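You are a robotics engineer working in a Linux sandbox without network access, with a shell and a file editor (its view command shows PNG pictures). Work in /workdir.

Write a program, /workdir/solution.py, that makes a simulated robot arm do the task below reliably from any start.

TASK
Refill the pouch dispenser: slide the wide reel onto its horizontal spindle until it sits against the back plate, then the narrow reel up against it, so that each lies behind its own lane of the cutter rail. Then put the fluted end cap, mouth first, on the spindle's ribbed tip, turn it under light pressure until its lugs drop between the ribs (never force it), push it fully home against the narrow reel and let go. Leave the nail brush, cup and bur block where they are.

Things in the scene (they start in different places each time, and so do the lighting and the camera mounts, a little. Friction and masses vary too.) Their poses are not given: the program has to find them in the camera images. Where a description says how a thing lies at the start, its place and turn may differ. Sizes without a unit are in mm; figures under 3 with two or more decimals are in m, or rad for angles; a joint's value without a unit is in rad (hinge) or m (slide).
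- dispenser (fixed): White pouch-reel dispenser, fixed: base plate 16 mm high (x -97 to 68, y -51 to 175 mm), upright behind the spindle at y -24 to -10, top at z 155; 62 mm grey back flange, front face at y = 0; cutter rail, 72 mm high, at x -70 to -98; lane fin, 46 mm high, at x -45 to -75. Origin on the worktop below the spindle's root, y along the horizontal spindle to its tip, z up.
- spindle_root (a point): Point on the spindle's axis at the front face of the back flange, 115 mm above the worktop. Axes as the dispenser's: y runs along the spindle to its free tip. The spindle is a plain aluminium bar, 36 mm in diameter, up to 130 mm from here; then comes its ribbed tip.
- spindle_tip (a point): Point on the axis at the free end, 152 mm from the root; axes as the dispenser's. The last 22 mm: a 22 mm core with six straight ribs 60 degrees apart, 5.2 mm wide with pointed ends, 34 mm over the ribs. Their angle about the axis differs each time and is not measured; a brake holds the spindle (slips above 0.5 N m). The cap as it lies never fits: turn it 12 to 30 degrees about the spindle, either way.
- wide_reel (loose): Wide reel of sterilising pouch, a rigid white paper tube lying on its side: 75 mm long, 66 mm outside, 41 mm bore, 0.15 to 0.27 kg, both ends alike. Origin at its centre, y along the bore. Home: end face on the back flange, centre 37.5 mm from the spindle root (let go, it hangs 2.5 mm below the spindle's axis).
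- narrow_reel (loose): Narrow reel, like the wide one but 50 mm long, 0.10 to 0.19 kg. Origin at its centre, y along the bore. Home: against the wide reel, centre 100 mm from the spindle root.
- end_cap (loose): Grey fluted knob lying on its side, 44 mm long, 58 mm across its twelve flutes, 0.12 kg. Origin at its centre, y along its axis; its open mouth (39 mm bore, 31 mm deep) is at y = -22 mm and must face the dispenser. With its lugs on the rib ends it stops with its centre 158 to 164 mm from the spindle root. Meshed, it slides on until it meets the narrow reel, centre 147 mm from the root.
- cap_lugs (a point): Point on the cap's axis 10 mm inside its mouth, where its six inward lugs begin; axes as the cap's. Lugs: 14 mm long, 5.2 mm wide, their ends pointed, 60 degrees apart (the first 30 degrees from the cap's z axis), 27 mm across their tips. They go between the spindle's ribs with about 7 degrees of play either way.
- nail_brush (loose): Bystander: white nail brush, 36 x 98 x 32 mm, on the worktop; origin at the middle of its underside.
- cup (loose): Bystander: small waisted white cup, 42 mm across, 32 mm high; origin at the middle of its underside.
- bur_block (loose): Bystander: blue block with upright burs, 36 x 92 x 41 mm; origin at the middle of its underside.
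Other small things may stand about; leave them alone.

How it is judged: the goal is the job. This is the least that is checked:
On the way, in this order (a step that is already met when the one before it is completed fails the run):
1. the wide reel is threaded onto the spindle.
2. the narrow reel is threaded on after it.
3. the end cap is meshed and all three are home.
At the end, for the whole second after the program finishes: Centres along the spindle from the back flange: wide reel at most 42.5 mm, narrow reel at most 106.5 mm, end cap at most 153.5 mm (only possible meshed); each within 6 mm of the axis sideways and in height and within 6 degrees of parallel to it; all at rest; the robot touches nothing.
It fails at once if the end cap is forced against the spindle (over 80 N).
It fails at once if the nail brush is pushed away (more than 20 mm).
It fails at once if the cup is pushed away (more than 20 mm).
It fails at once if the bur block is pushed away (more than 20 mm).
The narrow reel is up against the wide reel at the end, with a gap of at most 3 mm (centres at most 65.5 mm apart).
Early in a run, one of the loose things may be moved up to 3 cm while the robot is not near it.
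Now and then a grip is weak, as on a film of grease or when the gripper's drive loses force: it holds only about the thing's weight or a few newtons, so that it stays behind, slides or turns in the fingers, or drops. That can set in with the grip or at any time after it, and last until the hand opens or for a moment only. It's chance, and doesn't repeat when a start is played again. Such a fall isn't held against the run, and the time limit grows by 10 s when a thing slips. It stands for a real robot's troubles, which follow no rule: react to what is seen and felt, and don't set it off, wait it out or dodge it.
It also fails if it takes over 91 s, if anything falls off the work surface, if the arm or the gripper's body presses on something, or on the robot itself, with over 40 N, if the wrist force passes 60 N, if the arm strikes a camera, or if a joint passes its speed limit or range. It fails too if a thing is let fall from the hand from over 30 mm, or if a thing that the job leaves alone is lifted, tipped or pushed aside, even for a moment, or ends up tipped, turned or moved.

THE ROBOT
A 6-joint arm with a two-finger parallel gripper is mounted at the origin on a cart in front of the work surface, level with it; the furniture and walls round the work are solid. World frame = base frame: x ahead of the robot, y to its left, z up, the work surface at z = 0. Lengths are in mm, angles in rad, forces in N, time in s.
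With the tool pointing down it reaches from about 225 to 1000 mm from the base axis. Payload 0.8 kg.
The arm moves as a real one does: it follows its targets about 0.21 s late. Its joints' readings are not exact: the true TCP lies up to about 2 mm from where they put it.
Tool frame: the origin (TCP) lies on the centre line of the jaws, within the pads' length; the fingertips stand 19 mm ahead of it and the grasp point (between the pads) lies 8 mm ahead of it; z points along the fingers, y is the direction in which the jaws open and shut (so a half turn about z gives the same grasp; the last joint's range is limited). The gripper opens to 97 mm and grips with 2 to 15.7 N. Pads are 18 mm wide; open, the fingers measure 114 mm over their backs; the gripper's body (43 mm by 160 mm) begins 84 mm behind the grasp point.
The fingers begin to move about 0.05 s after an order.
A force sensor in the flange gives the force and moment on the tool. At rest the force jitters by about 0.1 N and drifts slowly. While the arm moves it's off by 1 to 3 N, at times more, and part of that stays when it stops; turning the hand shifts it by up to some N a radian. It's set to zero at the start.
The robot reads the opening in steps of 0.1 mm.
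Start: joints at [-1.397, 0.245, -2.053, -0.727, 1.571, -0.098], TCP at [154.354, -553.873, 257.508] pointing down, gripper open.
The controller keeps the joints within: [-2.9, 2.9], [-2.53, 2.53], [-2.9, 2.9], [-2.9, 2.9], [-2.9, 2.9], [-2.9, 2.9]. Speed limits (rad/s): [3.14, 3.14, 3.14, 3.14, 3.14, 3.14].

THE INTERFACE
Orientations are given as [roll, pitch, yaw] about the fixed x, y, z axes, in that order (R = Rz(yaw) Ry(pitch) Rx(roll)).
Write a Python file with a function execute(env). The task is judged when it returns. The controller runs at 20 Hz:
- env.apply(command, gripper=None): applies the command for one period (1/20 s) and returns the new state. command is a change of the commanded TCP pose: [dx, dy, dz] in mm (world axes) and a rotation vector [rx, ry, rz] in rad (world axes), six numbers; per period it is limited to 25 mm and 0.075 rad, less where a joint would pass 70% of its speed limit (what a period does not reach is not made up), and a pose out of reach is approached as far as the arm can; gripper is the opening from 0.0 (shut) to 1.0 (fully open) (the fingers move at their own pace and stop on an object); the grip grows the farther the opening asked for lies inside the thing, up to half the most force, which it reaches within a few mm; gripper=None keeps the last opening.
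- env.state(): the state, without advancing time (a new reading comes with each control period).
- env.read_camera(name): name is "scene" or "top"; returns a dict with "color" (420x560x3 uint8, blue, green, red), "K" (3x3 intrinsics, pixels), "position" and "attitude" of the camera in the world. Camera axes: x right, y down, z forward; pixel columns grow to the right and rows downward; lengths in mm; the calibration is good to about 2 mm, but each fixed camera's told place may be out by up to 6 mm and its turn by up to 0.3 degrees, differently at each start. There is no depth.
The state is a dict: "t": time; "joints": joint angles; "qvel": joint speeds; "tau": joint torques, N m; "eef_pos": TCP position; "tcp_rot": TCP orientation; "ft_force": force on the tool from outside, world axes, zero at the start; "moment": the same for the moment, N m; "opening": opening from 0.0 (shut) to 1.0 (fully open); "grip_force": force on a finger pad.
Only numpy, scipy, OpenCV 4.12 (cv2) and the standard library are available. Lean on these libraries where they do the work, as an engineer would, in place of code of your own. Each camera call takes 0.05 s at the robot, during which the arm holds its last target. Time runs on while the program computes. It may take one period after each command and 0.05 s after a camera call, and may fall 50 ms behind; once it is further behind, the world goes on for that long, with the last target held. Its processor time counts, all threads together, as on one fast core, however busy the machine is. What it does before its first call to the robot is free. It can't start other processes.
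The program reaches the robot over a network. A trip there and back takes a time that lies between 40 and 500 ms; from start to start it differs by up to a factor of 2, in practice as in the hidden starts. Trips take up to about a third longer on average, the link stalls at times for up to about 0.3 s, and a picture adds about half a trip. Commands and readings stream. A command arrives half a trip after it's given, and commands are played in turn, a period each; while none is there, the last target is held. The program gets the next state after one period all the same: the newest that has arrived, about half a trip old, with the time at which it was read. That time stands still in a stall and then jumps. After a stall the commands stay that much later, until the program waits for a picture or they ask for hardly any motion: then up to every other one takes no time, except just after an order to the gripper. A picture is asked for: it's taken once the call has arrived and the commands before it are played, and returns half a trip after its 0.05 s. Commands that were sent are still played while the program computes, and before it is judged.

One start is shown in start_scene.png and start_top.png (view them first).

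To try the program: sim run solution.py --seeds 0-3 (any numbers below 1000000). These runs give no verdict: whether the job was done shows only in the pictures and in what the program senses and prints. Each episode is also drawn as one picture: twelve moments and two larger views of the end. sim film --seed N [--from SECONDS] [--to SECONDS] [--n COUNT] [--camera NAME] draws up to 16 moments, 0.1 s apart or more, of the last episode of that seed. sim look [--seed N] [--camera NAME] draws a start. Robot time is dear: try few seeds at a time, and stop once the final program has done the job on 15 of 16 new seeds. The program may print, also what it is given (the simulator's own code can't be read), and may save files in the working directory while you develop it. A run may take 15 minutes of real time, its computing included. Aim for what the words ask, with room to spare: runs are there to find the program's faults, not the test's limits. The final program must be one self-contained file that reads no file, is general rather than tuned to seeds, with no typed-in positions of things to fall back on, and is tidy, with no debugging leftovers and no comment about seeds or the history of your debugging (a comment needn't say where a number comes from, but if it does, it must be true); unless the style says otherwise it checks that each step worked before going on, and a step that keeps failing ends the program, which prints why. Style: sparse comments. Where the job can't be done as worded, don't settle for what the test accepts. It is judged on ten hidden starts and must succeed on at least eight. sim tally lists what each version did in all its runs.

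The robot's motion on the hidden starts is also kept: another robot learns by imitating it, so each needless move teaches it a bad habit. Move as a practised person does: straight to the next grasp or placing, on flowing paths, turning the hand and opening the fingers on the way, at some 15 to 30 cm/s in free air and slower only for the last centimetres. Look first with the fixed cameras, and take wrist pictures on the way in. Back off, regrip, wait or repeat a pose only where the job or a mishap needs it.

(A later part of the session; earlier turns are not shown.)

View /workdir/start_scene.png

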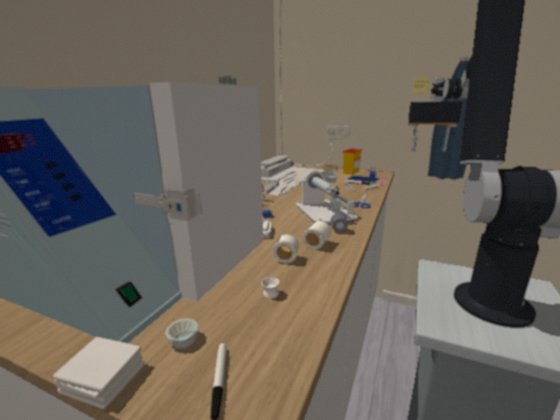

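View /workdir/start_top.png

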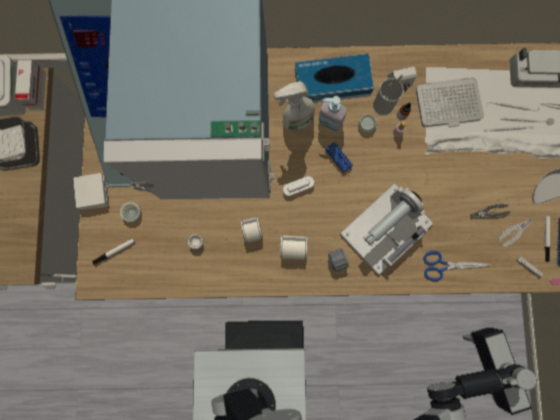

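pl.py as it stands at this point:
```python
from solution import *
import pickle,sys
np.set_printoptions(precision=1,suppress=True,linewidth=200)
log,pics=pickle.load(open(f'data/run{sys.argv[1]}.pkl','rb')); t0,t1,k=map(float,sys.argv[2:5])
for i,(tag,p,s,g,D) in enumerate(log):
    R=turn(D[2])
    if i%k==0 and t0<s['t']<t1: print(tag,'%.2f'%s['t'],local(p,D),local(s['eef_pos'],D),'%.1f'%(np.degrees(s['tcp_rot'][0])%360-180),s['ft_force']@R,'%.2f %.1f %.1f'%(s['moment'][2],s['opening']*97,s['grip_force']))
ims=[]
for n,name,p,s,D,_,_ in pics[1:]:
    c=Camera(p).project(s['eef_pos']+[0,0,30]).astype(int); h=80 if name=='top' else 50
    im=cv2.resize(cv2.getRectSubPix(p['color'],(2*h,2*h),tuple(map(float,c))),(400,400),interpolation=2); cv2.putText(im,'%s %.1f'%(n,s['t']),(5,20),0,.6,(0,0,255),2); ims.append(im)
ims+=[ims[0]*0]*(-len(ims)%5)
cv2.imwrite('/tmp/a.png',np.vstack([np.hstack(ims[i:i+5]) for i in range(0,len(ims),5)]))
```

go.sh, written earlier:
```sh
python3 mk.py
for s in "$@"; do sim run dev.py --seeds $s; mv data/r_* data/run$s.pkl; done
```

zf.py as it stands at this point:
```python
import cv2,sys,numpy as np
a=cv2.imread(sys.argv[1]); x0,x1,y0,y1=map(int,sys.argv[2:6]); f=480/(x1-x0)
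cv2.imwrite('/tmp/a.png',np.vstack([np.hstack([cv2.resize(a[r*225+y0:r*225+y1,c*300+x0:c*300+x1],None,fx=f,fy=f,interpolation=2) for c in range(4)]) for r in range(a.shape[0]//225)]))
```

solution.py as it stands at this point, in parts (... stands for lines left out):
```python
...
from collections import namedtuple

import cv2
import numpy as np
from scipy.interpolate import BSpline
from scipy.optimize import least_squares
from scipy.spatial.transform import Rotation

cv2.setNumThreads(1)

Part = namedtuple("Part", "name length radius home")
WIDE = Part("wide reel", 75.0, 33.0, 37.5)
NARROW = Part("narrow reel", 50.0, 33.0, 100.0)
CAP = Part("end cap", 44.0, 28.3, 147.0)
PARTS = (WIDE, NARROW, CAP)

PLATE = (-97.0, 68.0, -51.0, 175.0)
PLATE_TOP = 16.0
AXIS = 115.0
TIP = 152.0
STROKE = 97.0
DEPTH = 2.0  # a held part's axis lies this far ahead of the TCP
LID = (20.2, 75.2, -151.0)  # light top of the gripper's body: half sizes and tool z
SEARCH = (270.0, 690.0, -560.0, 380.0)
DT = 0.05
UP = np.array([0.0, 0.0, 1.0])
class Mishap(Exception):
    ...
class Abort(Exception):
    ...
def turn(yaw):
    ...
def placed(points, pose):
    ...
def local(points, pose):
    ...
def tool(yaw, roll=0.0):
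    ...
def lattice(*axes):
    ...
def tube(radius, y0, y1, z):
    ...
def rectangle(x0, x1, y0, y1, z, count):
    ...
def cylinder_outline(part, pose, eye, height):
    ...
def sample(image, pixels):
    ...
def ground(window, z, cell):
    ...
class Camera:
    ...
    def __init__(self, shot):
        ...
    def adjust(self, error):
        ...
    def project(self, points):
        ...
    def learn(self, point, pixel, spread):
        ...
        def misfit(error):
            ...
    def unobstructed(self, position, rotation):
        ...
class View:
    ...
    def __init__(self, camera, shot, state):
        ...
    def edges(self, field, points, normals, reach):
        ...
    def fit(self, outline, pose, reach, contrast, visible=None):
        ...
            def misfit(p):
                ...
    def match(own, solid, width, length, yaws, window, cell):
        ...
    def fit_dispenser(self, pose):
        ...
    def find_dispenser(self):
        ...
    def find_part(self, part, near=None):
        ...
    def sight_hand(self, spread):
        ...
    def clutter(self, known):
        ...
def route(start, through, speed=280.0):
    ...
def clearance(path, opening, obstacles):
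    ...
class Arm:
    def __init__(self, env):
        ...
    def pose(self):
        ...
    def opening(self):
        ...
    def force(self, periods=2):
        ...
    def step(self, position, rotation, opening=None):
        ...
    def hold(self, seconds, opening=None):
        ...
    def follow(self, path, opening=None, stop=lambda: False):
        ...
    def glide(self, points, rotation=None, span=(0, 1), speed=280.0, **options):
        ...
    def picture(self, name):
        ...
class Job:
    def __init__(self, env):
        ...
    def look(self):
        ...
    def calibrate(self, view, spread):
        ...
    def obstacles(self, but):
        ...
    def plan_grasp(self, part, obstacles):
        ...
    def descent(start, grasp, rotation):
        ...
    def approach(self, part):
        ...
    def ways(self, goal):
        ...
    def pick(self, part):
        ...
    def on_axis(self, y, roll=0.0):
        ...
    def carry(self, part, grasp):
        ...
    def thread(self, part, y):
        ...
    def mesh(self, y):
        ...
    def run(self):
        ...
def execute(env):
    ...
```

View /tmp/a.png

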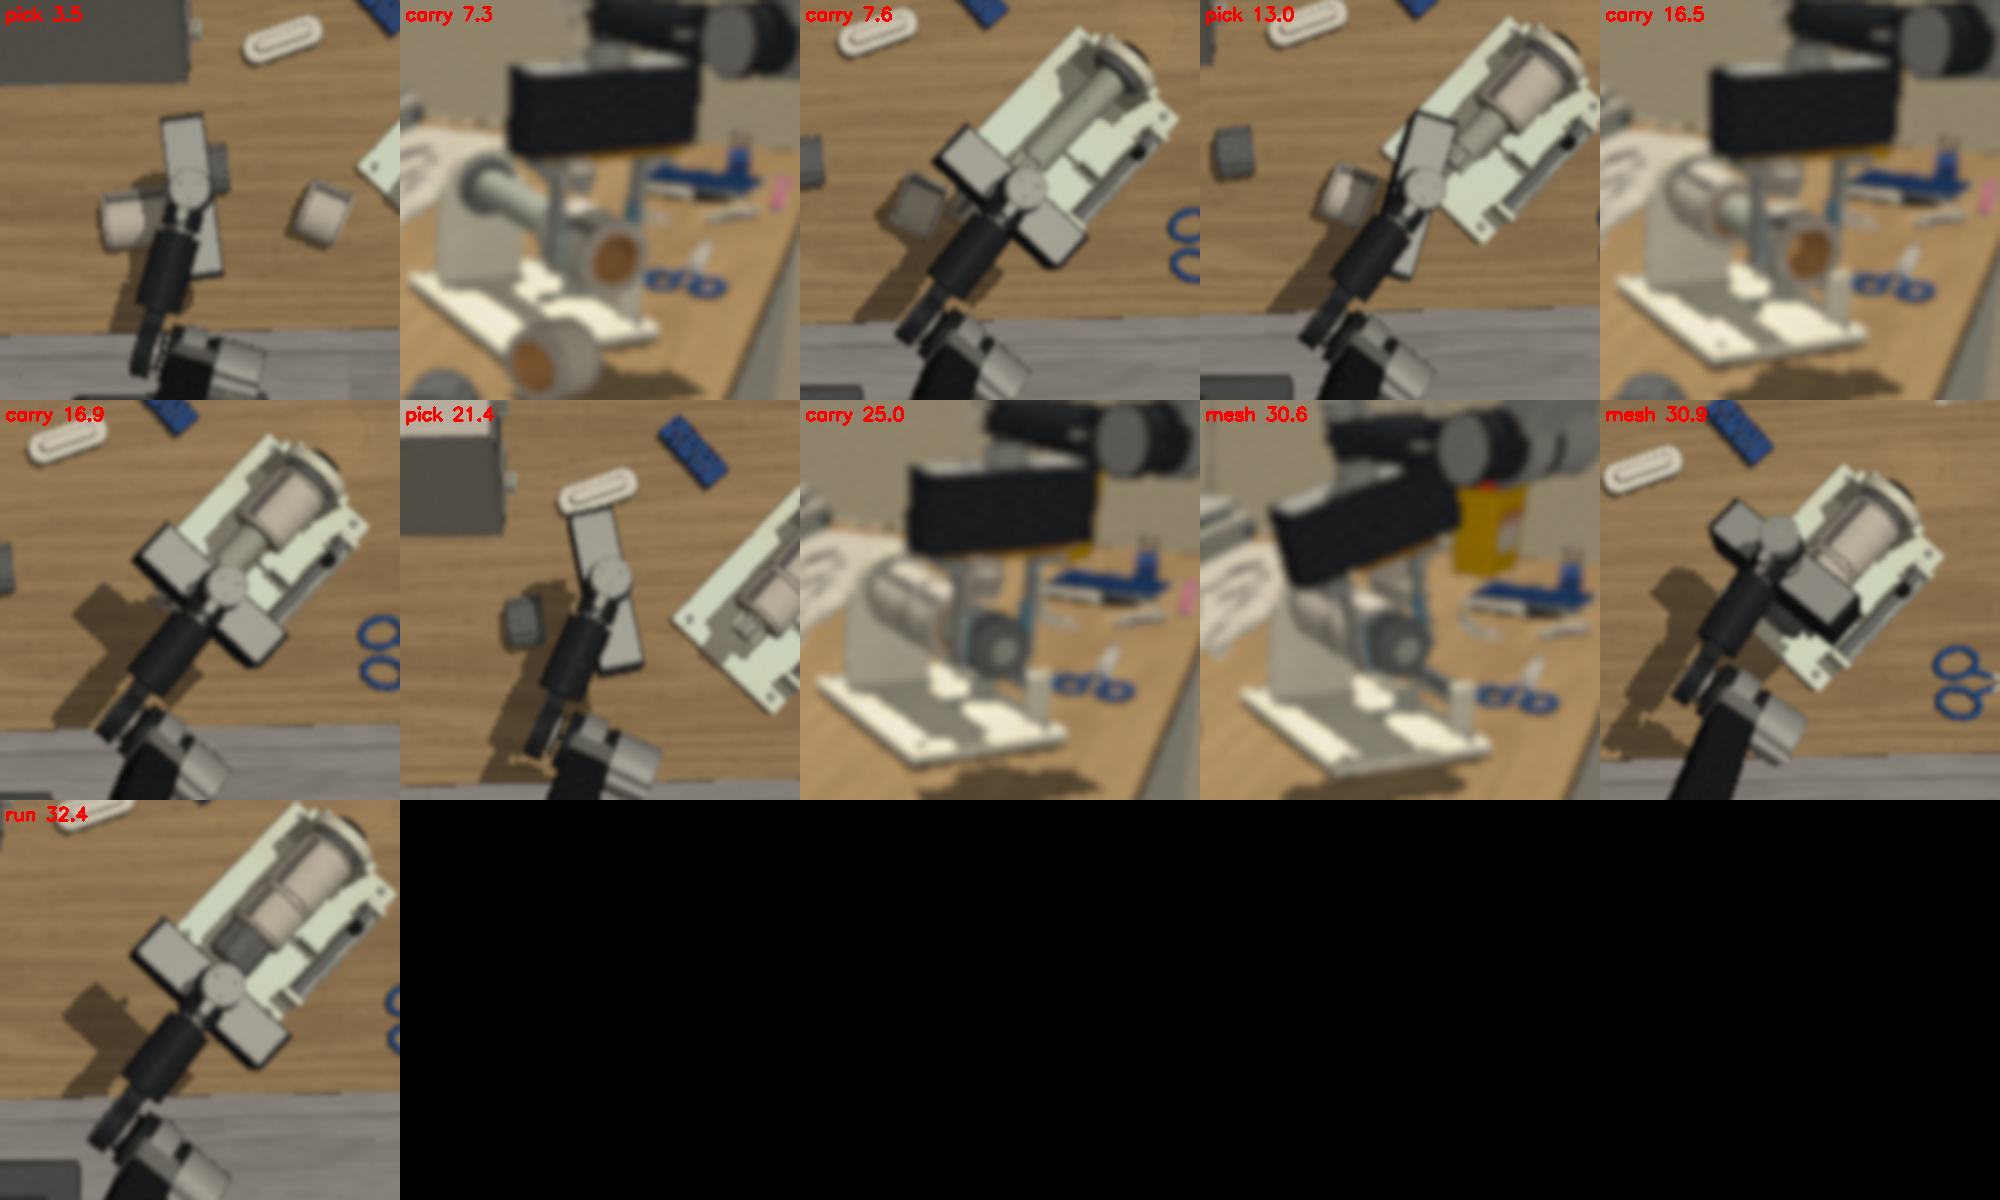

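```bash
cd /workdir; sed -i 's/44.0, 28.3, 147/44.0, 29.0, 147/; s/^cv2.setNumThreads(1)/&\nnp.set_printoptions(suppress=True)/' solution.py; bash go.sh 0 2 6 11 14 | grep -v "drawn\|1 run\|printed"; cat > sm.py <<'E'
from solution import *
import pickle,sys
rows=[]
for sd in sys.argv[1:]:
    log,pics=pickle.load(open(f'data/run{sd}.pkl','rb')); ims=[]
    for n,name,p,s,D,_,_ in [q for q in pics[1:] if q[1]=='scene'][:5]+[[q for q in pics if q[1]=='top'][-1]]:
        c=Camera(p).project(s['eef_pos']+[0,0,40] if name=='scene' else placed([0,90,100],D)).astype(int); h=50
        im=cv2.resize(cv2.getRectSubPix(p['color'],(2*h,2*h),tuple(map(float,c))),(330,330),interpolation=2); cv2.putText(im,'%s %s %.1f'%(sd,n,s['t']),(5,20),0,.6,(0,0,255),2); ims.append(im)
    rows.append(np.hstack(ims+[ims[0]*0]*(6-len(ims))))
cv2.imwrite('/tmp/a.png',np.vstack(rows))
E
python3 sm.py 0 2 6 11 14
```

View /tmp/a.png

```text
seed 0: ran (33.4 s, 0.28 s of it while the program computed)
  peaks (forces smoothed over 0.04 s; joint_speed as a share of its limit): {'wrist_N': 10.44, 'joint_speed': 0.47}
      find wide reel [449.36 -14.81   0.7 ] 0.93
      find narrow reel [412.04 102.62  -0.37] 0.93
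      find end cap [ 452.43 -185.5    -0.03] 0.88
      lid [4.84 1.5  0.01] 0.94
      find wide reel [444.96 -16.95   0.7 ] 0.96
      lid [-0.05  0.33  0.  ] 0.92
      find narrow reel [407.42 101.61  -0.38] 0.98
      lid [0.17 0.12 0.  ] 0.89
      find end cap [ 447.37 -187.03   -0.05] 0.88
seed 2: ran (41.51 s, 0.27 s of it while the program computed)
  peaks (forces smoothed over 0.04 s; joint_speed as a share of its limit): {'wrist_N': 12.24, 'joint_speed': 0.48}
      find wide reel [443.16 -57.51   0.06] 0.95
      find narrow reel [ 428.14 -190.97   -0.6 ] 0.93
      find end cap [447.36 104.06   0.38] 0.85
      lid [5.54 1.78 0.01] 0.69
      find wide reel [437.4  -58.58   0.06] 0.98
      lid [0.29 1.14 0.01] 0.87
      find narrow reel [ 431.62 -166.48   -0.62] 0.91
      lid [ 0.28 -0.51  0.01] 0.88
      find end cap [441.34 101.58   0.37] 0.86
seed 6: ran (34.3 s, 0.27 s of it while the program computed)
  peaks (forces smoothed over 0.04 s; joint_speed as a share of its limit): {'wrist_N': 14.78, 'joint_speed': 0.46}
      find wide reel [ 501.07 -104.78    0.03] 0.93
      find narrow reel [ 394.89 -154.84    0.1 ] 0.94
      find end cap [511.32  -0.67   0.39] 0.83
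      lid [ 0.73 -1.89  0.01] 0.79
      find wide reel [ 499.4  -102.65    0.02] 0.94
      lid [1.68 1.79 0.01] 0.93
      find narrow reel [ 391.82 -154.31    0.08] 0.95
      lid [0.   0.38 0.01] 0.93
      find end cap [509.48   0.41   0.36] 0.88
seed 11: ran (36.57 s, 0.28 s of it while the program computed)
  peaks (forces smoothed over 0.04 s; joint_speed as a share of its limit): {'wrist_N': 13.76, 'joint_speed': 0.48}
      find wide reel [ 408.25 -159.35   -0.09] 0.97
      find narrow reel [434.66 108.49  -0.28] 0.91
      find end cap [451.48 -23.56   0.52] 0.88
      lid [-6.4  -0.43  0.01] 0.75
      find wide reel [ 420.51 -179.07   -0.1 ] 0.97
      lid [0.62 1.3  0.01] 0.83
      find narrow reel [440.3  107.11  -0.27] 0.96
      lid [-0.21 -0.18  0.02] 0.8
      find end cap [458.04 -23.72   0.51] 0.9
seed 14: ran (37.48 s, 0.27 s of it while the program computed)
  peaks (forces smoothed over 0.04 s; joint_speed as a share of its limit): {'wrist_N': 14.69, 'joint_speed': 0.43}
      find wide reel [ 405.23 -104.27    0.19] 0.93
      find narrow reel [ 395.53 -219.55   -0.85] 0.91
      find end cap [508.48  96.49   0.15] 0.84
      lid [-0.3   7.51  0.  ] 0.85
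      find wide reel [ 405.51 -111.05    0.2 ] 0.96
      lid [-0.04  0.39  0.01] 0.91
      find narrow reel [ 396.47 -227.06   -0.84] 0.98
      lid [ 0.41 -0.07  0.01] 0.89
      find end cap [494.43  91.8    0.12] 0.81
```

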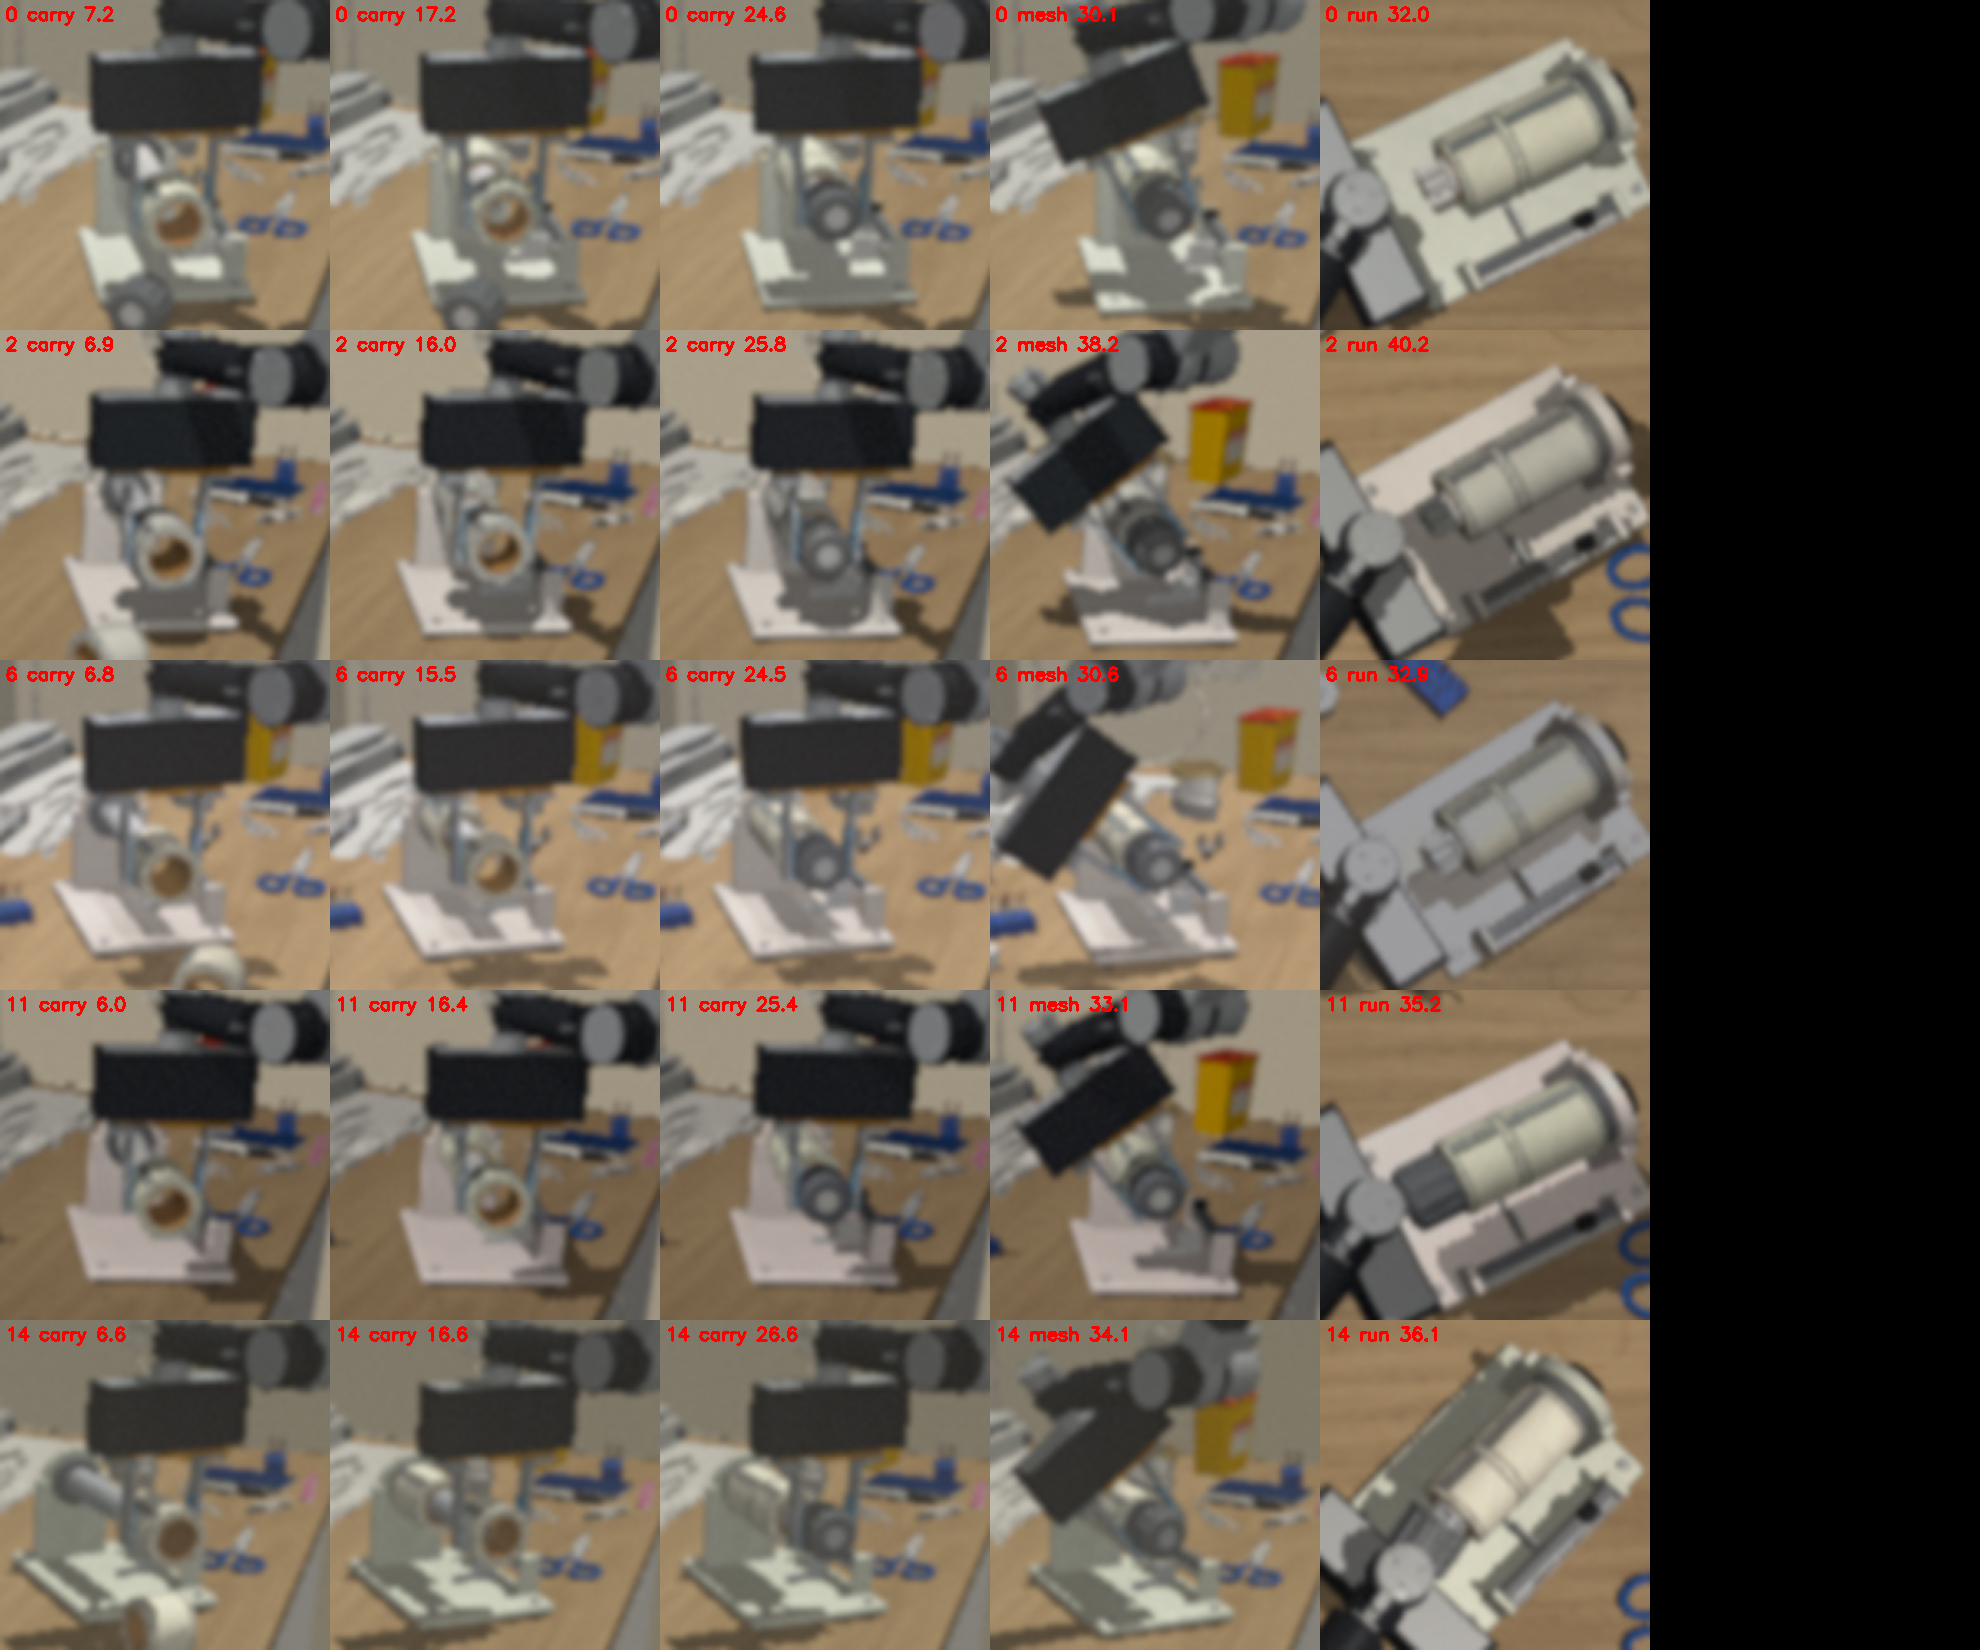

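```bash
cd /workdir; python3 pl.py 0 25 30.5 3; echo; python3 pl.py 2 27 38.5 5; echo; python3 pl.py 6 25.5 31 3; echo;  python3 pl.py 11 27 33.4 4; echo; python3 pl.py 14 28 34.5 4
```

```text
mesh 25.12 [ -0.  166.9 117. ] [ -0.3 176.6 117.8] -0.0 [-1.4  1.1 -1.6] 0.01 58.2 7.8
mesh 25.27 [ -0.  165.2 117. ] [ -0.2 171.6 117.8] -0.0 [-1.5  0.9 -0.9] 0.01 58.2 7.8
mesh 25.41 [  0. 164. 117.] [ -0.2 167.8 117.8] -0.0 [-0.7  1.5 -1.3] 0.02 58.2 7.8
mesh 25.57 [ -0.  162.8 117. ] [ -0.2 165.2 117.8] -0.0 [-1.3  1.  -1.2] 0.01 58.2 7.8
mesh 25.72 [ -0.  161.6 117. ] [ -0.1 163.9 117.8] -0.0 [-1.6  1.8 -0.8] 0.02 58.2 7.8
mesh 25.78 [ -0.  160.4 117. ] [ -0.1 163.3 117.8] -0.0 [-1.1  1.5 -0.6] 0.02 58.2 7.8
mesh 26.02 [ -0.  159.3 117. ] [ -0.1 161.8 117.6] -0.0 [-1.3  2.2 -0.8] 0.01 58.2 7.8
mesh 26.18 [  0.  158.3 117. ] [ -0.2 161.5 117.3] -0.0 [-1.2  2.9 -1.2] 0.03 58.2 7.8
mesh 26.31 [  0.  157.6 117. ] [ -0.3 161.2 117.1] -0.0 [-1.6  4.4 -1.4] 0.02 58.2 7.8
mesh 26.45 [  0.1 157.2 117. ] [ -0.3 160.8 116.8] -0.0 [-2.   6.9 -1. ] 0.06 58.2 7.8
mesh 26.62 [  0.2 157.4 117. ] [ -0.4 160.4 116.6] -0.1 [-3.   9.1  0.8] 0.04 58.2 7.8
mesh 26.77 [  0.3 157.9 117. ] [ -0.5 159.7 116.3] -0.3 [-0.6  8.1 -1.5] 0.10 58.2 7.9
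mesh 26.92 [  0.3 158.4 117. ] [ -0.9 158.4 116.2] -1.6 [ 2.6 10.4  0.7] 0.09 58.2 7.9
mesh 26.92 [  0.4 159.3 117. ] [ -0.9 158.4 116.2] -1.6 [ 2.6 10.4  0.7] 0.09 58.2 7.9
mesh 27.23 [  0.5 159.9 116.9] [ -0.9 156.8 116.3] -6.8 [1.3 8.1 2. ] -0.05 58.2 7.9
mesh 27.38 [  0.6 160.1 116.9] [ -0.9 156.6 116.5] -8.8 [ 2.3  5.1 -0.5] -0.00 58.2 7.9
mesh 27.52 [  0.7 159.8 116.9] [ -0.8 156.6 117.1] -11.3 [ 3.8  3.1 -2.3] -0.01 58.2 7.8
mesh 27.68 [  0.7 158.9 116.9] [ -0.3 156.9 118.1] -14.1 [ 3.  -1.1 -7.4] 0.15 58.2 7.8
mesh 27.82 [  0.7 157.7 116.9] [  0.4 157.1 118.7] -16.7 [ 3.5 -1.6 -7.4] 0.20 58.4 7.9
mesh 27.97 [  0.7 156.5 116.9] [  0.7 157.2 118.7] -18.6 [ 2.2 -0.3 -5.9] 0.13 58.4 7.9
mesh 28.12 [  0.7 155.3 116.9] [  0.5 157.4 118.4] -19.6 [ 2.8  1.  -4.4] 0.07 58.4 7.8
mesh 28.27 [  0.7 154.1 116.9] [ -0.  157.3 117.9] -20.0 [ 0.5  1.6 -3.9] -0.01 58.2 7.8
mesh 28.41 [  0.7 153.  116.9] [ -0.2 156.9 117.5] -20.2 [-0.5  1.7 -3. ] -0.02 58.2 7.8
mesh 28.42 [  0.7 152.  116.9] [ -0.2 156.9 117.5] -20.2 [-0.8  2.1 -2.8] -0.02 58.2 7.8
mesh 28.73 [  0.7 151.  116.9] [  0.9 154.7 117.6] -20.2 [-1.1  2.5 -2.9] -0.06 58.2 7.8
mesh 28.88 [  0.7 150.1 116.9] [  1.2 154.3 117.4] -20.2 [-2.   3.9 -2.2] -0.14 58.2 7.8
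mesh 29.02 [  0.7 149.5 116.9] [  1.5 153.9 117.3] -20.2 [-1.9  4.5 -1.4] -0.18 58.2 7.8
mesh 29.18 [  0.8 149.1 116.9] [  1.5 152.9 117.1] -20.1 [-1.2  5.8 -1.8] -0.30 58.2 7.8
mesh 29.30 [  0.8 149.1 116.9] [  1.4 152.2 117. ] -20.1 [-0.6  7.2 -1.7] -0.34 58.2 7.9
mesh 29.48 [  0.8 149.2 116.9] [  1.4 151.4 116.9] -20.2 [-0.4  7.1 -1.4] -0.36 58.2 7.8
mesh 29.62 [  0.8 149.4 116.9] [  1.  150.2 116.7] -20.8 [ 3.6  9.1 -3.2] -0.45 58.2 7.8
mesh 29.77 [  0.8 149.6 116.9] [  0.7 149.6 116.5] -21.5 [ 4.6  9.5 -2.5] -0.51 58.2 7.8
run 30.41 [  0.8 149.6 116.9] [  0.7 149.6 116.6] -21.8 [ 4.9  7.8 -3.8] -0.41 58.2 7.8

mesh 27.15 [  0.  160.6 117. ] [  0.1 163.2 117.9] 0.0 [ 0.7  1.  -0.1] 0.03 58.2 7.9
mesh 27.40 [  0.  159.2 117. ] [  0.1 161.5 117.8] 0.0 [0.7 2.2 1.2] 0.02 58.2 7.8
mesh 27.63 [  0.1 158.3 117. ] [  0.1 160.7 117.5] 0.0 [0.9 4.4 2.2] 0.06 58.2 7.9
mesh 27.88 [  0.2 158.4 117. ] [  0.  160.  117.1] -0.1 [0.5 6.5 3.8] 0.07 58.2 7.9
mesh 28.15 [  0.4 159.3 117. ] [ -0.8 158.6 116.9] -2.5 [6.6 7.7 3.2] 0.07 58.2 7.8
mesh 28.36 [  0.5 159.9 116.9] [ -1.5 157.8 117.3] -6.1 [5.  4.5 1.5] -0.00 58.2 7.8
mesh 28.65 [  0.6 159.5 116.9] [ -1.3 157.5 117.9] -11.3 [5.4 3.  2.6] -0.03 58.2 7.8
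mesh 28.90 [  0.7 158.5 116.9] [ -1.1 157.2 118.1] -15.6 [5.1 2.5 0.1] -0.02 58.2 7.9
mesh 29.14 [  0.7 157.4 116.9] [ -1.1 157.  117.8] -18.6 [4.3 2.4 0.8] -0.09 58.2 7.9
mesh 29.40 [  0.7 156.5 116.9] [ -1.1 156.7 117.5] -19.7 [4.2 4.  1. ] -0.18 58.2 7.9
mesh 29.65 [  0.9 156.1 116.8] [ -1.2 156.2 117.2] -20.1 [4.2 4.5 1.7] -0.25 58.2 7.9
mesh 29.90 [  1.  155.9 116.7] [ -1.2 155.5 117.1] -22.2 [4.1 4.6 0.2] -0.21 58.2 7.9
mesh 30.15 [  1.1 155.5 116.7] [ -0.9 154.8 117.2] -26.3 [5.4 3.7 0.5] -0.20 58.2 7.9
mesh 30.39 [  1.2 154.8 116.6] [ -0.5 154.  117.4] -30.6 [5.5 3.  0. ] -0.17 58.2 7.9
mesh 30.63 [  1.2 154.  116.6] [ -0.3 153.4 117.5] -34.2 [5.1 3.  0.2] -0.20 58.2 7.9
mesh 30.90 [  1.3 153.2 116.5] [ -0.  152.9 117.3] -36.9 [5.8 3.4 1.1] -0.33 58.2 7.9
mesh 31.14 [  1.3 152.6 116.5] [  0.1 152.7 117.2] -38.0 [6.5 4.7 1. ] -0.43 58.2 7.9
mesh 31.40 [  1.3 152.5 116.5] [  0.5 152.3 117. ] -39.5 [7.4 6.5 1.9] -0.60 58.2 7.9
mesh 31.64 [  1.3 153.  116.5] [  0.6 152.  116.9] -39.9 [7.6 7.2 2.3] -0.70 58.2 7.9
mesh 31.90 [  1.3 153.7 116.5] [  0.7 152.  117. ] -40.0 [7.4 6.5 1.7] -0.63 58.2 7.9
mesh 32.15 [  1.3 154.2 116.5] [  0.7 152.  117. ] -40.0 [6.6 6.4 1.1] -0.62 58.2 7.9
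mesh 32.39 [  1.3 154.6 116.5] [  0.8 152.  117. ] -40.0 [6.  6.1 0.4] -0.57 58.2 7.9
mesh 32.64 [  1.3 154.9 116.5] [  0.8 152.1 117. ] -40.0 [5.6 5.7 0.3] -0.52 58.2 7.9
mesh 32.89 [  1.3 155.1 116.5] [  0.8 152.1 117. ] -40.0 [5.2 5.4 0.4] -0.51 58.2 7.9
mesh 33.13 [  1.3 155.2 116.5] [  0.8 152.1 117. ] -40.0 [5.  5.3 0.2] -0.49 58.2 7.9
mesh 33.40 [  1.3 155.2 116.5] [  0.8 152.1 117. ] -40.0 [4.8 5.2 0.3] -0.47 58.2 7.9
mesh 33.63 [  1.3 155.3 116.5] [  0.9 152.1 117. ] -40.0 [4.8 5.4 0.4] -0.47 58.2 7.9
mesh 33.90 [  1.3 155.3 116.5] [  0.9 152.1 117. ] -40.0 [4.8 5.1 0.3] -0.48 58.2 7.9
mesh 34.15 [  1.3 155.3 116.5] [  0.9 152.1 117. ] -40.0 [4.7 5.1 0.2] -0.47 58.2 7.9
mesh 34.39 [  1.3 155.3 116.5] [  0.9 152.1 117.1] -40.0 [ 4.8  5.1 -0.1] -0.47 58.2 7.9
mesh 34.65 [  1.3 155.3 116.5] [  0.9 152.1 117.1] -40.0 [ 4.9  5.  -0.1] -0.47 58.2 7.9
mesh 34.90 [  1.3 155.2 116.5] [  0.9 152.1 117. ] -40.0 [4.7 5.  0. ] -0.47 58.2 7.9
mesh 35.15 [  1.3 155.2 116.5] [  0.9 152.1 117.1] -40.0 [4.7 4.9 0.2] -0.47 58.2 7.9
mesh 35.39 [  1.3 155.2 116.5] [  0.9 152.1 117. ] -40.0 [ 4.8  5.1 -0.1] -0.47 58.2 7.9
mesh 35.63 [  1.3 155.1 116.5] [  0.9 152.1 117.1] -40.0 [4.8 5.  0.1] -0.46 58.2 7.9
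mesh 35.89 [  1.3 155.  116.5] [  0.9 152.1 117. ] -40.0 [ 5.   4.9 -0. ] -0.46 58.2 7.9
mesh 36.15 [  1.3 155.  116.5] [  0.9 152.1 117. ] -40.0 [5.  4.9 0.1] -0.46 58.2 7.9
mesh 36.39 [  1.3 154.9 116.5] [  0.9 152.1 117. ] -40.0 [ 5.   5.1 -0.3] -0.49 58.2 7.9
mesh 36.65 [  1.3 154.8 116.5] [  0.9 152.1 117.1] -40.0 [ 4.7  4.9 -0.1] -0.46 58.2 7.9
mesh 36.90 [  1.3 154.7 116.5] [  0.9 152.1 117. ] -40.0 [ 4.7  5.1 -0.1] -0.47 58.2 7.9
mesh 37.15 [  1.3 154.7 116.5] [  0.9 152.1 117. ] -40.0 [ 4.9  5.  -0.2] -0.46 58.2 7.9
mesh 37.39 [  1.3 154.6 116.5] [  0.9 152.1 117. ] -40.0 [4.9 5.1 0.1] -0.46 58.2 7.9
mesh 37.59 [  1.3 154.6 116.5] [  0.9 152.1 117. ] -40.0 [ 4.9  4.9 -0.1] -0.47 58.2 7.9
mesh 37.90 [  1.3 154.5 116.5] [  0.9 152.1 117. ] -40.0 [5.  4.8 0.4] -0.46 58.2 7.9

mesh 25.59 [  0.  162.4 117. ] [ -0.2 164.7 117.7] 0.0 [-0.7  2.3 -0.9] -0.04 58.2 7.8
mesh 25.72 [  0.  161.7 117. ] [ -0.  164.3 117.5] 0.0 [-0.3  4.4  0.1] -0.04 58.2 7.8
mesh 25.88 [  0.1 161.4 117. ] [  0.  163.6 117.2] 0.0 [-0.4  5.2 -0.3] -0.04 58.2 7.8
mesh 26.01 [  0.2 161.2 117. ] [  0.1 162.9 117.1] -0.0 [-0.1  6.1 -0.8] -0.01 58.2 7.8
mesh 26.20 [  0.3 161.2 117. ] [ -0.8 161.4 117. ] -1.5 [ 5.7  6.8 -2.4] 0.01 58.2 7.9
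mesh 26.34 [  0.4 161.3 117. ] [ -1.  160.9 117. ] -3.0 [ 5.   6.7 -2. ] 0.02 58.2 7.9
mesh 26.50 [  0.5 161.5 116.9] [ -1.  160.6 117.2] -5.3 [ 4.3  6.8 -1.8] 0.02 58.2 7.9
mesh 26.64 [  0.6 161.6 116.9] [ -0.9 160.2 117.3] -7.7 [ 5.3  5.6 -2.6] -0.00 58.2 7.9
mesh 26.80 [  0.6 161.4 116.9] [ -0.7 159.8 117.4] -10.5 [ 4.7  3.8 -2.8] 0.04 58.2 7.9
mesh 26.94 [  0.7 161.  116.9] [ -0.6 159.6 117.6] -13.0 [ 4.3  2.8 -4. ] 0.08 58.2 7.9
mesh 27.10 [  0.7 160.3 116.9] [ -0.4 159.3 117.7] -15.8 [ 4.5  3.  -3.9] 0.06 58.2 7.9
mesh 27.24 [  0.7 159.5 116.9] [ -0.4 159.1 117.6] -18.0 [ 3.9  3.1 -3.2] 0.02 58.2 7.9
mesh 27.40 [  0.7 158.8 116.9] [ -0.4 158.8 117.5] -19.3 [ 3.5  3.7 -3.1] -0.05 58.2 7.9
mesh 27.55 [  0.7 158.3 116.9] [ -0.5 158.5 117.4] -19.6 [ 3.8  4.7 -2.8] -0.12 58.2 7.9
mesh 27.68 [  0.8 158.  116.8] [ -0.5 158.1 117.3] -19.7 [ 3.6  4.5 -2.9] -0.15 58.2 7.8
mesh 27.85 [  0.9 157.8 116.8] [ -0.5 157.5 117.2] -20.0 [ 3.6  5.7 -2.8] -0.18 58.2 7.8
mesh 27.98 [  1.  157.6 116.8] [ -0.3 157.1 117.2] -21.0 [ 4.1  4.5 -2.9] -0.20 58.2 7.8
mesh 28.15 [  1.  157.4 116.7] [  0.2 156.9 117.1] -23.1 [ 5.1  5.6 -1.8] -0.23 58.2 7.8
mesh 28.29 [  1.1 157.4 116.7] [  0.8 156.8 117.1] -25.4 [ 6.6  6.4 -2. ] -0.34 58.2 7.8
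mesh 28.45 [  1.2 157.5 116.6] [  1.5 156.7 117. ] -28.0 [ 7.3  7.4 -2.1] -0.39 58.2 7.8
mesh 28.58 [  1.3 157.7 116.5] [  2.1 156.7 117. ] -30.2 [ 7.6  6.7 -1.2] -0.43 58.2 7.9
mesh 28.74 [  1.3 157.9 116.5] [  2.6 156.2 117.4] -33.0 [ 8.   6.5 -2. ] -0.40 58.5 7.9
mesh 28.89 [  1.4 157.9 116.4] [  3.1 155.6 117.8] -35.6 [ 8.3  5.5 -1.3] -0.33 59.0 7.9
mesh 29.04 [  1.5 157.9 116.4] [  3.5 155.2 118.1] -38.3 [ 8.8  4.8 -1.7] -0.30 59.4 7.8
mesh 29.19 [  1.5 157.5 116.3] [  3.9 154.9 118.3] -40.9 [10.5  3.2 -2.1] -0.21 59.6 7.8
mesh 29.35 [  1.5 156.9 116.3] [  4.3 154.6 118.4] -43.8 [11.4  3.8 -3.1] -0.19 59.7 7.9
mesh 29.49 [  1.5 156.3 116.3] [  4.4 154.5 118.2] -46.3 [10.8  2.6 -3.1] -0.17 59.7 7.9
mesh 29.65 [  1.5 155.6 116.3] [  4.3 154.3 117.9] -48.0 [10.7  3.1 -4.2] -0.20 59.7 7.9
mesh 29.79 [  1.5 154.9 116.3] [  4.1 154.1 117.7] -48.8 [10.2  3.5 -3.7] -0.30 59.7 7.9
mesh 29.95 [  1.6 154.3 116.3] [  3.9 153.9 117.4] -49.2 [10.3  5.3 -2.8] -0.48 59.6 7.9
mesh 30.07 [  1.6 154.2 116.2] [  3.8 153.7 117.3] -49.3 [ 9.4  6.2 -2.4] -0.57 59.6 7.9
mesh 30.24 [  1.6 154.2 116.2] [  3.6 153.5 117.2] -49.6 [10.2  6.9 -1.9] -0.63 59.6 7.9
run 30.93 [  1.6 154.2 116.2] [  3.6 152.3 116.8] -53.9 [10.   4.1 -5. ] -0.37 59.2 7.8

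mesh 27.05 [  0.  158.6 117. ] [  0.  161.2 117.4] 0.0 [-0.3  4.5  2.5] 0.05 58.2 7.8
mesh 27.25 [  0.1 158.8 117. ] [  0.1 160.8 117.1] -0.0 [-1.   7.5  5.6] 0.06 58.2 7.8
mesh 27.45 [  0.3 160.  117. ] [ -0.2 159.8 117. ] -1.4 [ 5.4 10.8  7.4] 0.10 58.4 7.9
mesh 27.65 [  0.4 161.4 117. ] [  0.1 159.1 117.1] -4.6 [5.1 6.2 5.3] -0.04 58.6 7.9
mesh 27.83 [  0.5 161.9 116.9] [  0.5 159.3 117.4] -7.7 [6.  5.  3.9] -0.05 58.5 7.9
mesh 28.03 [  0.6 161.8 116.9] [ -1.2 159.9 117.5] -11.6 [ 1.   1.7 -1.9] -0.05 58.5 7.8
mesh 28.23 [  0.6 160.9 116.9] [ -1.1 159.9 117.8] -15.5 [3.5 0.6 0.2] 0.03 58.5 7.8
mesh 28.44 [  0.6 159.6 116.9] [ -0.8 160.3 118. ] -18.1 [0.4 0.7 0.8] -0.03 58.5 7.8
mesh 28.65 [  0.6 158.6 116.9] [ -0.5 160.4 117.6] -18.8 [-1.3  2.3  2.3] -0.12 58.5 7.8
mesh 28.84 [  0.7 158.  116.9] [ -0.5 159.9 117.3] -18.9 [-2.7  3.5  3.8] -0.25 58.5 7.8
mesh 29.05 [  0.8 157.6 116.8] [ -0.3 159.6 116.7] -19.1 [-1.8  4.4  2.5] -0.31 58.4 7.8
mesh 29.23 [  0.9 157.6 116.8] [ -0.5 159.4 116.5] -20.6 [-1.6  5.2  2.9] -0.39 58.4 7.8
mesh 29.44 [  1.  157.8 116.7] [ -0.8 159.2 116.3] -23.6 [-2.3  4.8  2.7] -0.42 58.4 7.8
mesh 29.65 [  1.1 157.5 116.7] [  1.1 158.1 116.8] -27.0 [ 2.4  2.6 -0.7] -0.21 58.4 7.8
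mesh 29.85 [  1.1 156.6 116.7] [  1.4 156.8 117.6] -30.5 [ 3.4  0.5 -0.8] -0.02 58.4 7.8
mesh 30.05 [  1.1 155.3 116.7] [  1.3 156.4 117.6] -33.2 [ 2.7  0.1 -0.8] 0.02 58.4 7.8
mesh 30.25 [  1.1 154.  116.7] [  1.1 156.1 117.4] -34.0 [ 2.8  0.9 -0.8] -0.07 58.4 7.8
mesh 30.45 [  1.1 153.  116.7] [  1.2 155.6 117.1] -34.2 [3.3 2.9 0.2] -0.29 58.4 7.8
mesh 30.65 [  1.2 152.5 116.6] [  1.6 154.6 117. ] -34.2 [ 3.8  2.9 -0.7] -0.24 58.4 7.8
mesh 30.82 [  1.2 151.8 116.6] [  1.8 153.  117.3] -34.5 [ 5.9  2.3 -1.7] -0.17 58.4 7.8
mesh 31.02 [  1.2 150.9 116.6] [  1.  151.7 117.4] -36.5 [ 6.6  1.3 -2.4] -0.12 58.2 7.8
mesh 31.24 [  1.2 150.  116.6] [  0.8 151.1 117.3] -37.8 [ 5.3  1.9 -2.5] -0.13 58.2 7.8
mesh 31.43 [  1.2 149.1 116.6] [  0.8 150.5 117.3] -38.0 [ 4.8  1.9 -2.6] -0.15 58.2 7.8
mesh 31.65 [  1.2 148.3 116.6] [  1.1 149.7 117.3] -38.1 [ 4.1  1.1 -2.7] -0.10 58.2 7.8
mesh 31.84 [  1.2 147.2 116.6] [  1.3 149.  117.3] -38.1 [ 3.6  0.6 -2.6] -0.07 58.2 7.8
mesh 32.03 [  1.2 145.9 116.6] [  1.7 148.4 117.3] -38.1 [ 2.8  0.9 -2.6] -0.08 58.2 7.8
mesh 32.25 [  1.2 144.7 116.6] [  2.1 147.6 117.2] -38.1 [ 1.7  0.7 -2.8] -0.15 58.2 7.8
mesh 32.43 [  1.2 143.5 116.6] [  2.1 146.2 117.3] -38.0 [ 2.7  1.7 -2. ] -0.26 58.2 7.8
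mesh 32.65 [  1.2 142.9 116.6] [  2.2 144.6 117.7] -38.0 [5.2 4.3 1.2] -0.53 58.2 7.8
mesh 32.84 [  1.2 142.9 116.6] [  2.  143.4 117.5] -38.0 [5.8 4.6 0.8] -0.53 58.2 7.8

mesh 28.04 [ -0.  159.7 117. ] [ -0.3 161.5 117.8] -0.0 [-0.1 -0.1 -1.5] -0.01 58.2 7.8
mesh 28.23 [  0.  158.3 117. ] [ -0.3 160.3 117.8] -0.0 [ 0.2  0.3 -1.2] 0.01 58.2 7.8
mesh 28.44 [  0. 157. 117.] [ -0.3 158.9 117.8] -0.0 [ 0.   0.4 -1.4] 0.01 58.2 7.8
mesh 28.62 [  0.  155.7 117. ] [ -0.3 157.7 117.8] -0.0 [ 0.2  0.1 -1.4] 0.02 58.2 7.8
mesh 28.82 [ -0.  154.4 117. ] [ -0.3 156.4 117.8] -0.0 [ 0.  -0.  -2.1] -0.01 58.2 7.8
mesh 28.83 [ -0.  152.9 117. ] [ -0.3 156.4 117.8] -0.0 [ 0.4 -0.2 -1.6] -0.02 58.2 7.8
mesh 29.23 [  0.1 152.3 117. ] [ -0.1 155.5 117.3] 0.0 [0.3 5.4 2.1] 0.06 58.2 7.8
mesh 29.40 [  0.2 152.7 117. ] [ -0.  155.4 117.1] 0.0 [0.1 8.  4.7] 0.07 58.2 7.8
mesh 29.60 [  0.3 153.9 117. ] [ -0.1 154.7 116.9] -0.0 [-0.   9.9  6.3] 0.09 58.2 7.8
mesh 29.84 [  0.4 155.4 117. ] [ -0.  153.9 117.1] -2.2 [ 7.2 10.5  7. ] 0.08 58.2 7.9
mesh 30.03 [  0.6 157.  116.9] [  0.5 153.6 117.4] -5.4 [7.9 8.8 6.3] -0.06 58.4 7.9
mesh 30.23 [  0.7 158.1 116.9] [  0.9 154.1 117.7] -8.9 [8.  6.5 3.7] -0.10 58.4 7.9
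mesh 30.43 [  0.8 158.5 116.8] [  1.  155.  117.7] -12.5 [8.6 4.2 2.6] -0.10 58.4 7.9
mesh 30.62 [  0.9 158.2 116.8] [ -0.8 155.8 117.8] -16.4 [ 3.9 -0.  -0.2] 0.03 58.4 7.8
mesh 30.83 [  0.9 156.9 116.8] [ -0.6 155.9 118. ] -20.0 [ 5.4 -0.1 -0.7] 0.05 58.4 7.8
mesh 31.04 [  0.9 155.5 116.8] [ -0.5 155.9 118.2] -23.7 [5.1 0.3 1.3] 0.00 58.4 7.8
mesh 31.24 [  0.9 154.2 116.8] [ -0.5 155.6 118. ] -25.5 [4.8 1.  0.6] -0.01 58.4 7.8
mesh 31.43 [  0.9 153.1 116.8] [ -0.7 155.4 117.6] -26.1 [4.4 1.5 0.5] -0.09 58.4 7.8
mesh 31.63 [  0.9 152.3 116.8] [ -0.7 155.2 117.2] -26.4 [1.8 3.4 0.9] -0.21 58.4 7.8
mesh 31.83 [  1.  152.  116.7] [ -0.7 154.6 117. ] -26.5 [-0.   5.3  1. ] -0.43 58.4 7.8
mesh 31.92 [  1.1 152.3 116.7] [ -0.6 154.3 116.9] -26.6 [-1.1  6.1  1.4] -0.48 58.2 7.8
mesh 32.23 [  1.2 152.5 116.6] [ -0.9 153.1 116.7] -28.3 [-2.2  5.  -0. ] -0.44 58.2 7.9
mesh 32.41 [  1.2 152.6 116.6] [ -0.8 152.7 116.8] -30.9 [-1.9  4.9 -0.7] -0.39 58.2 7.8
mesh 32.62 [  1.2 152.7 116.6] [  0.7 151.6 117.5] -34.6 [-0.9  2.1 -0.8] -0.18 58.2 7.8
mesh 32.83 [  1.2 151.8 116.6] [  1.5 151.1 117.8] -37.5 [-0.2  0.2 -1.9] -0.01 58.2 7.8
mesh 33.00 [  1.2 150.4 116.6] [  1.2 151.7 117.6] -38.2 [ 0.1 -0.6 -1.5] -0.01 58.2 7.8
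mesh 33.23 [  1.2 148.8 116.6] [  1.1 150.9 117.5] -38.4 [ 0.   0.1 -1.5] -0.02 58.2 7.8
mesh 33.43 [  1.2 147.5 116.6] [  1.3 150.  117.2] -38.5 [-0.2  2.3 -0.6] -0.24 58.2 7.8
mesh 33.63 [  1.2 147.1 116.6] [  1.6 149.2 117. ] -38.5 [0.3 4.6 0.8] -0.54 58.2 7.8
run 34.33 [  1.2 147.1 116.6] [  2.3 146.9 117.2] -38.4 [ 1.7  2.9 -0.1] -0.30 58.2 7.8
```

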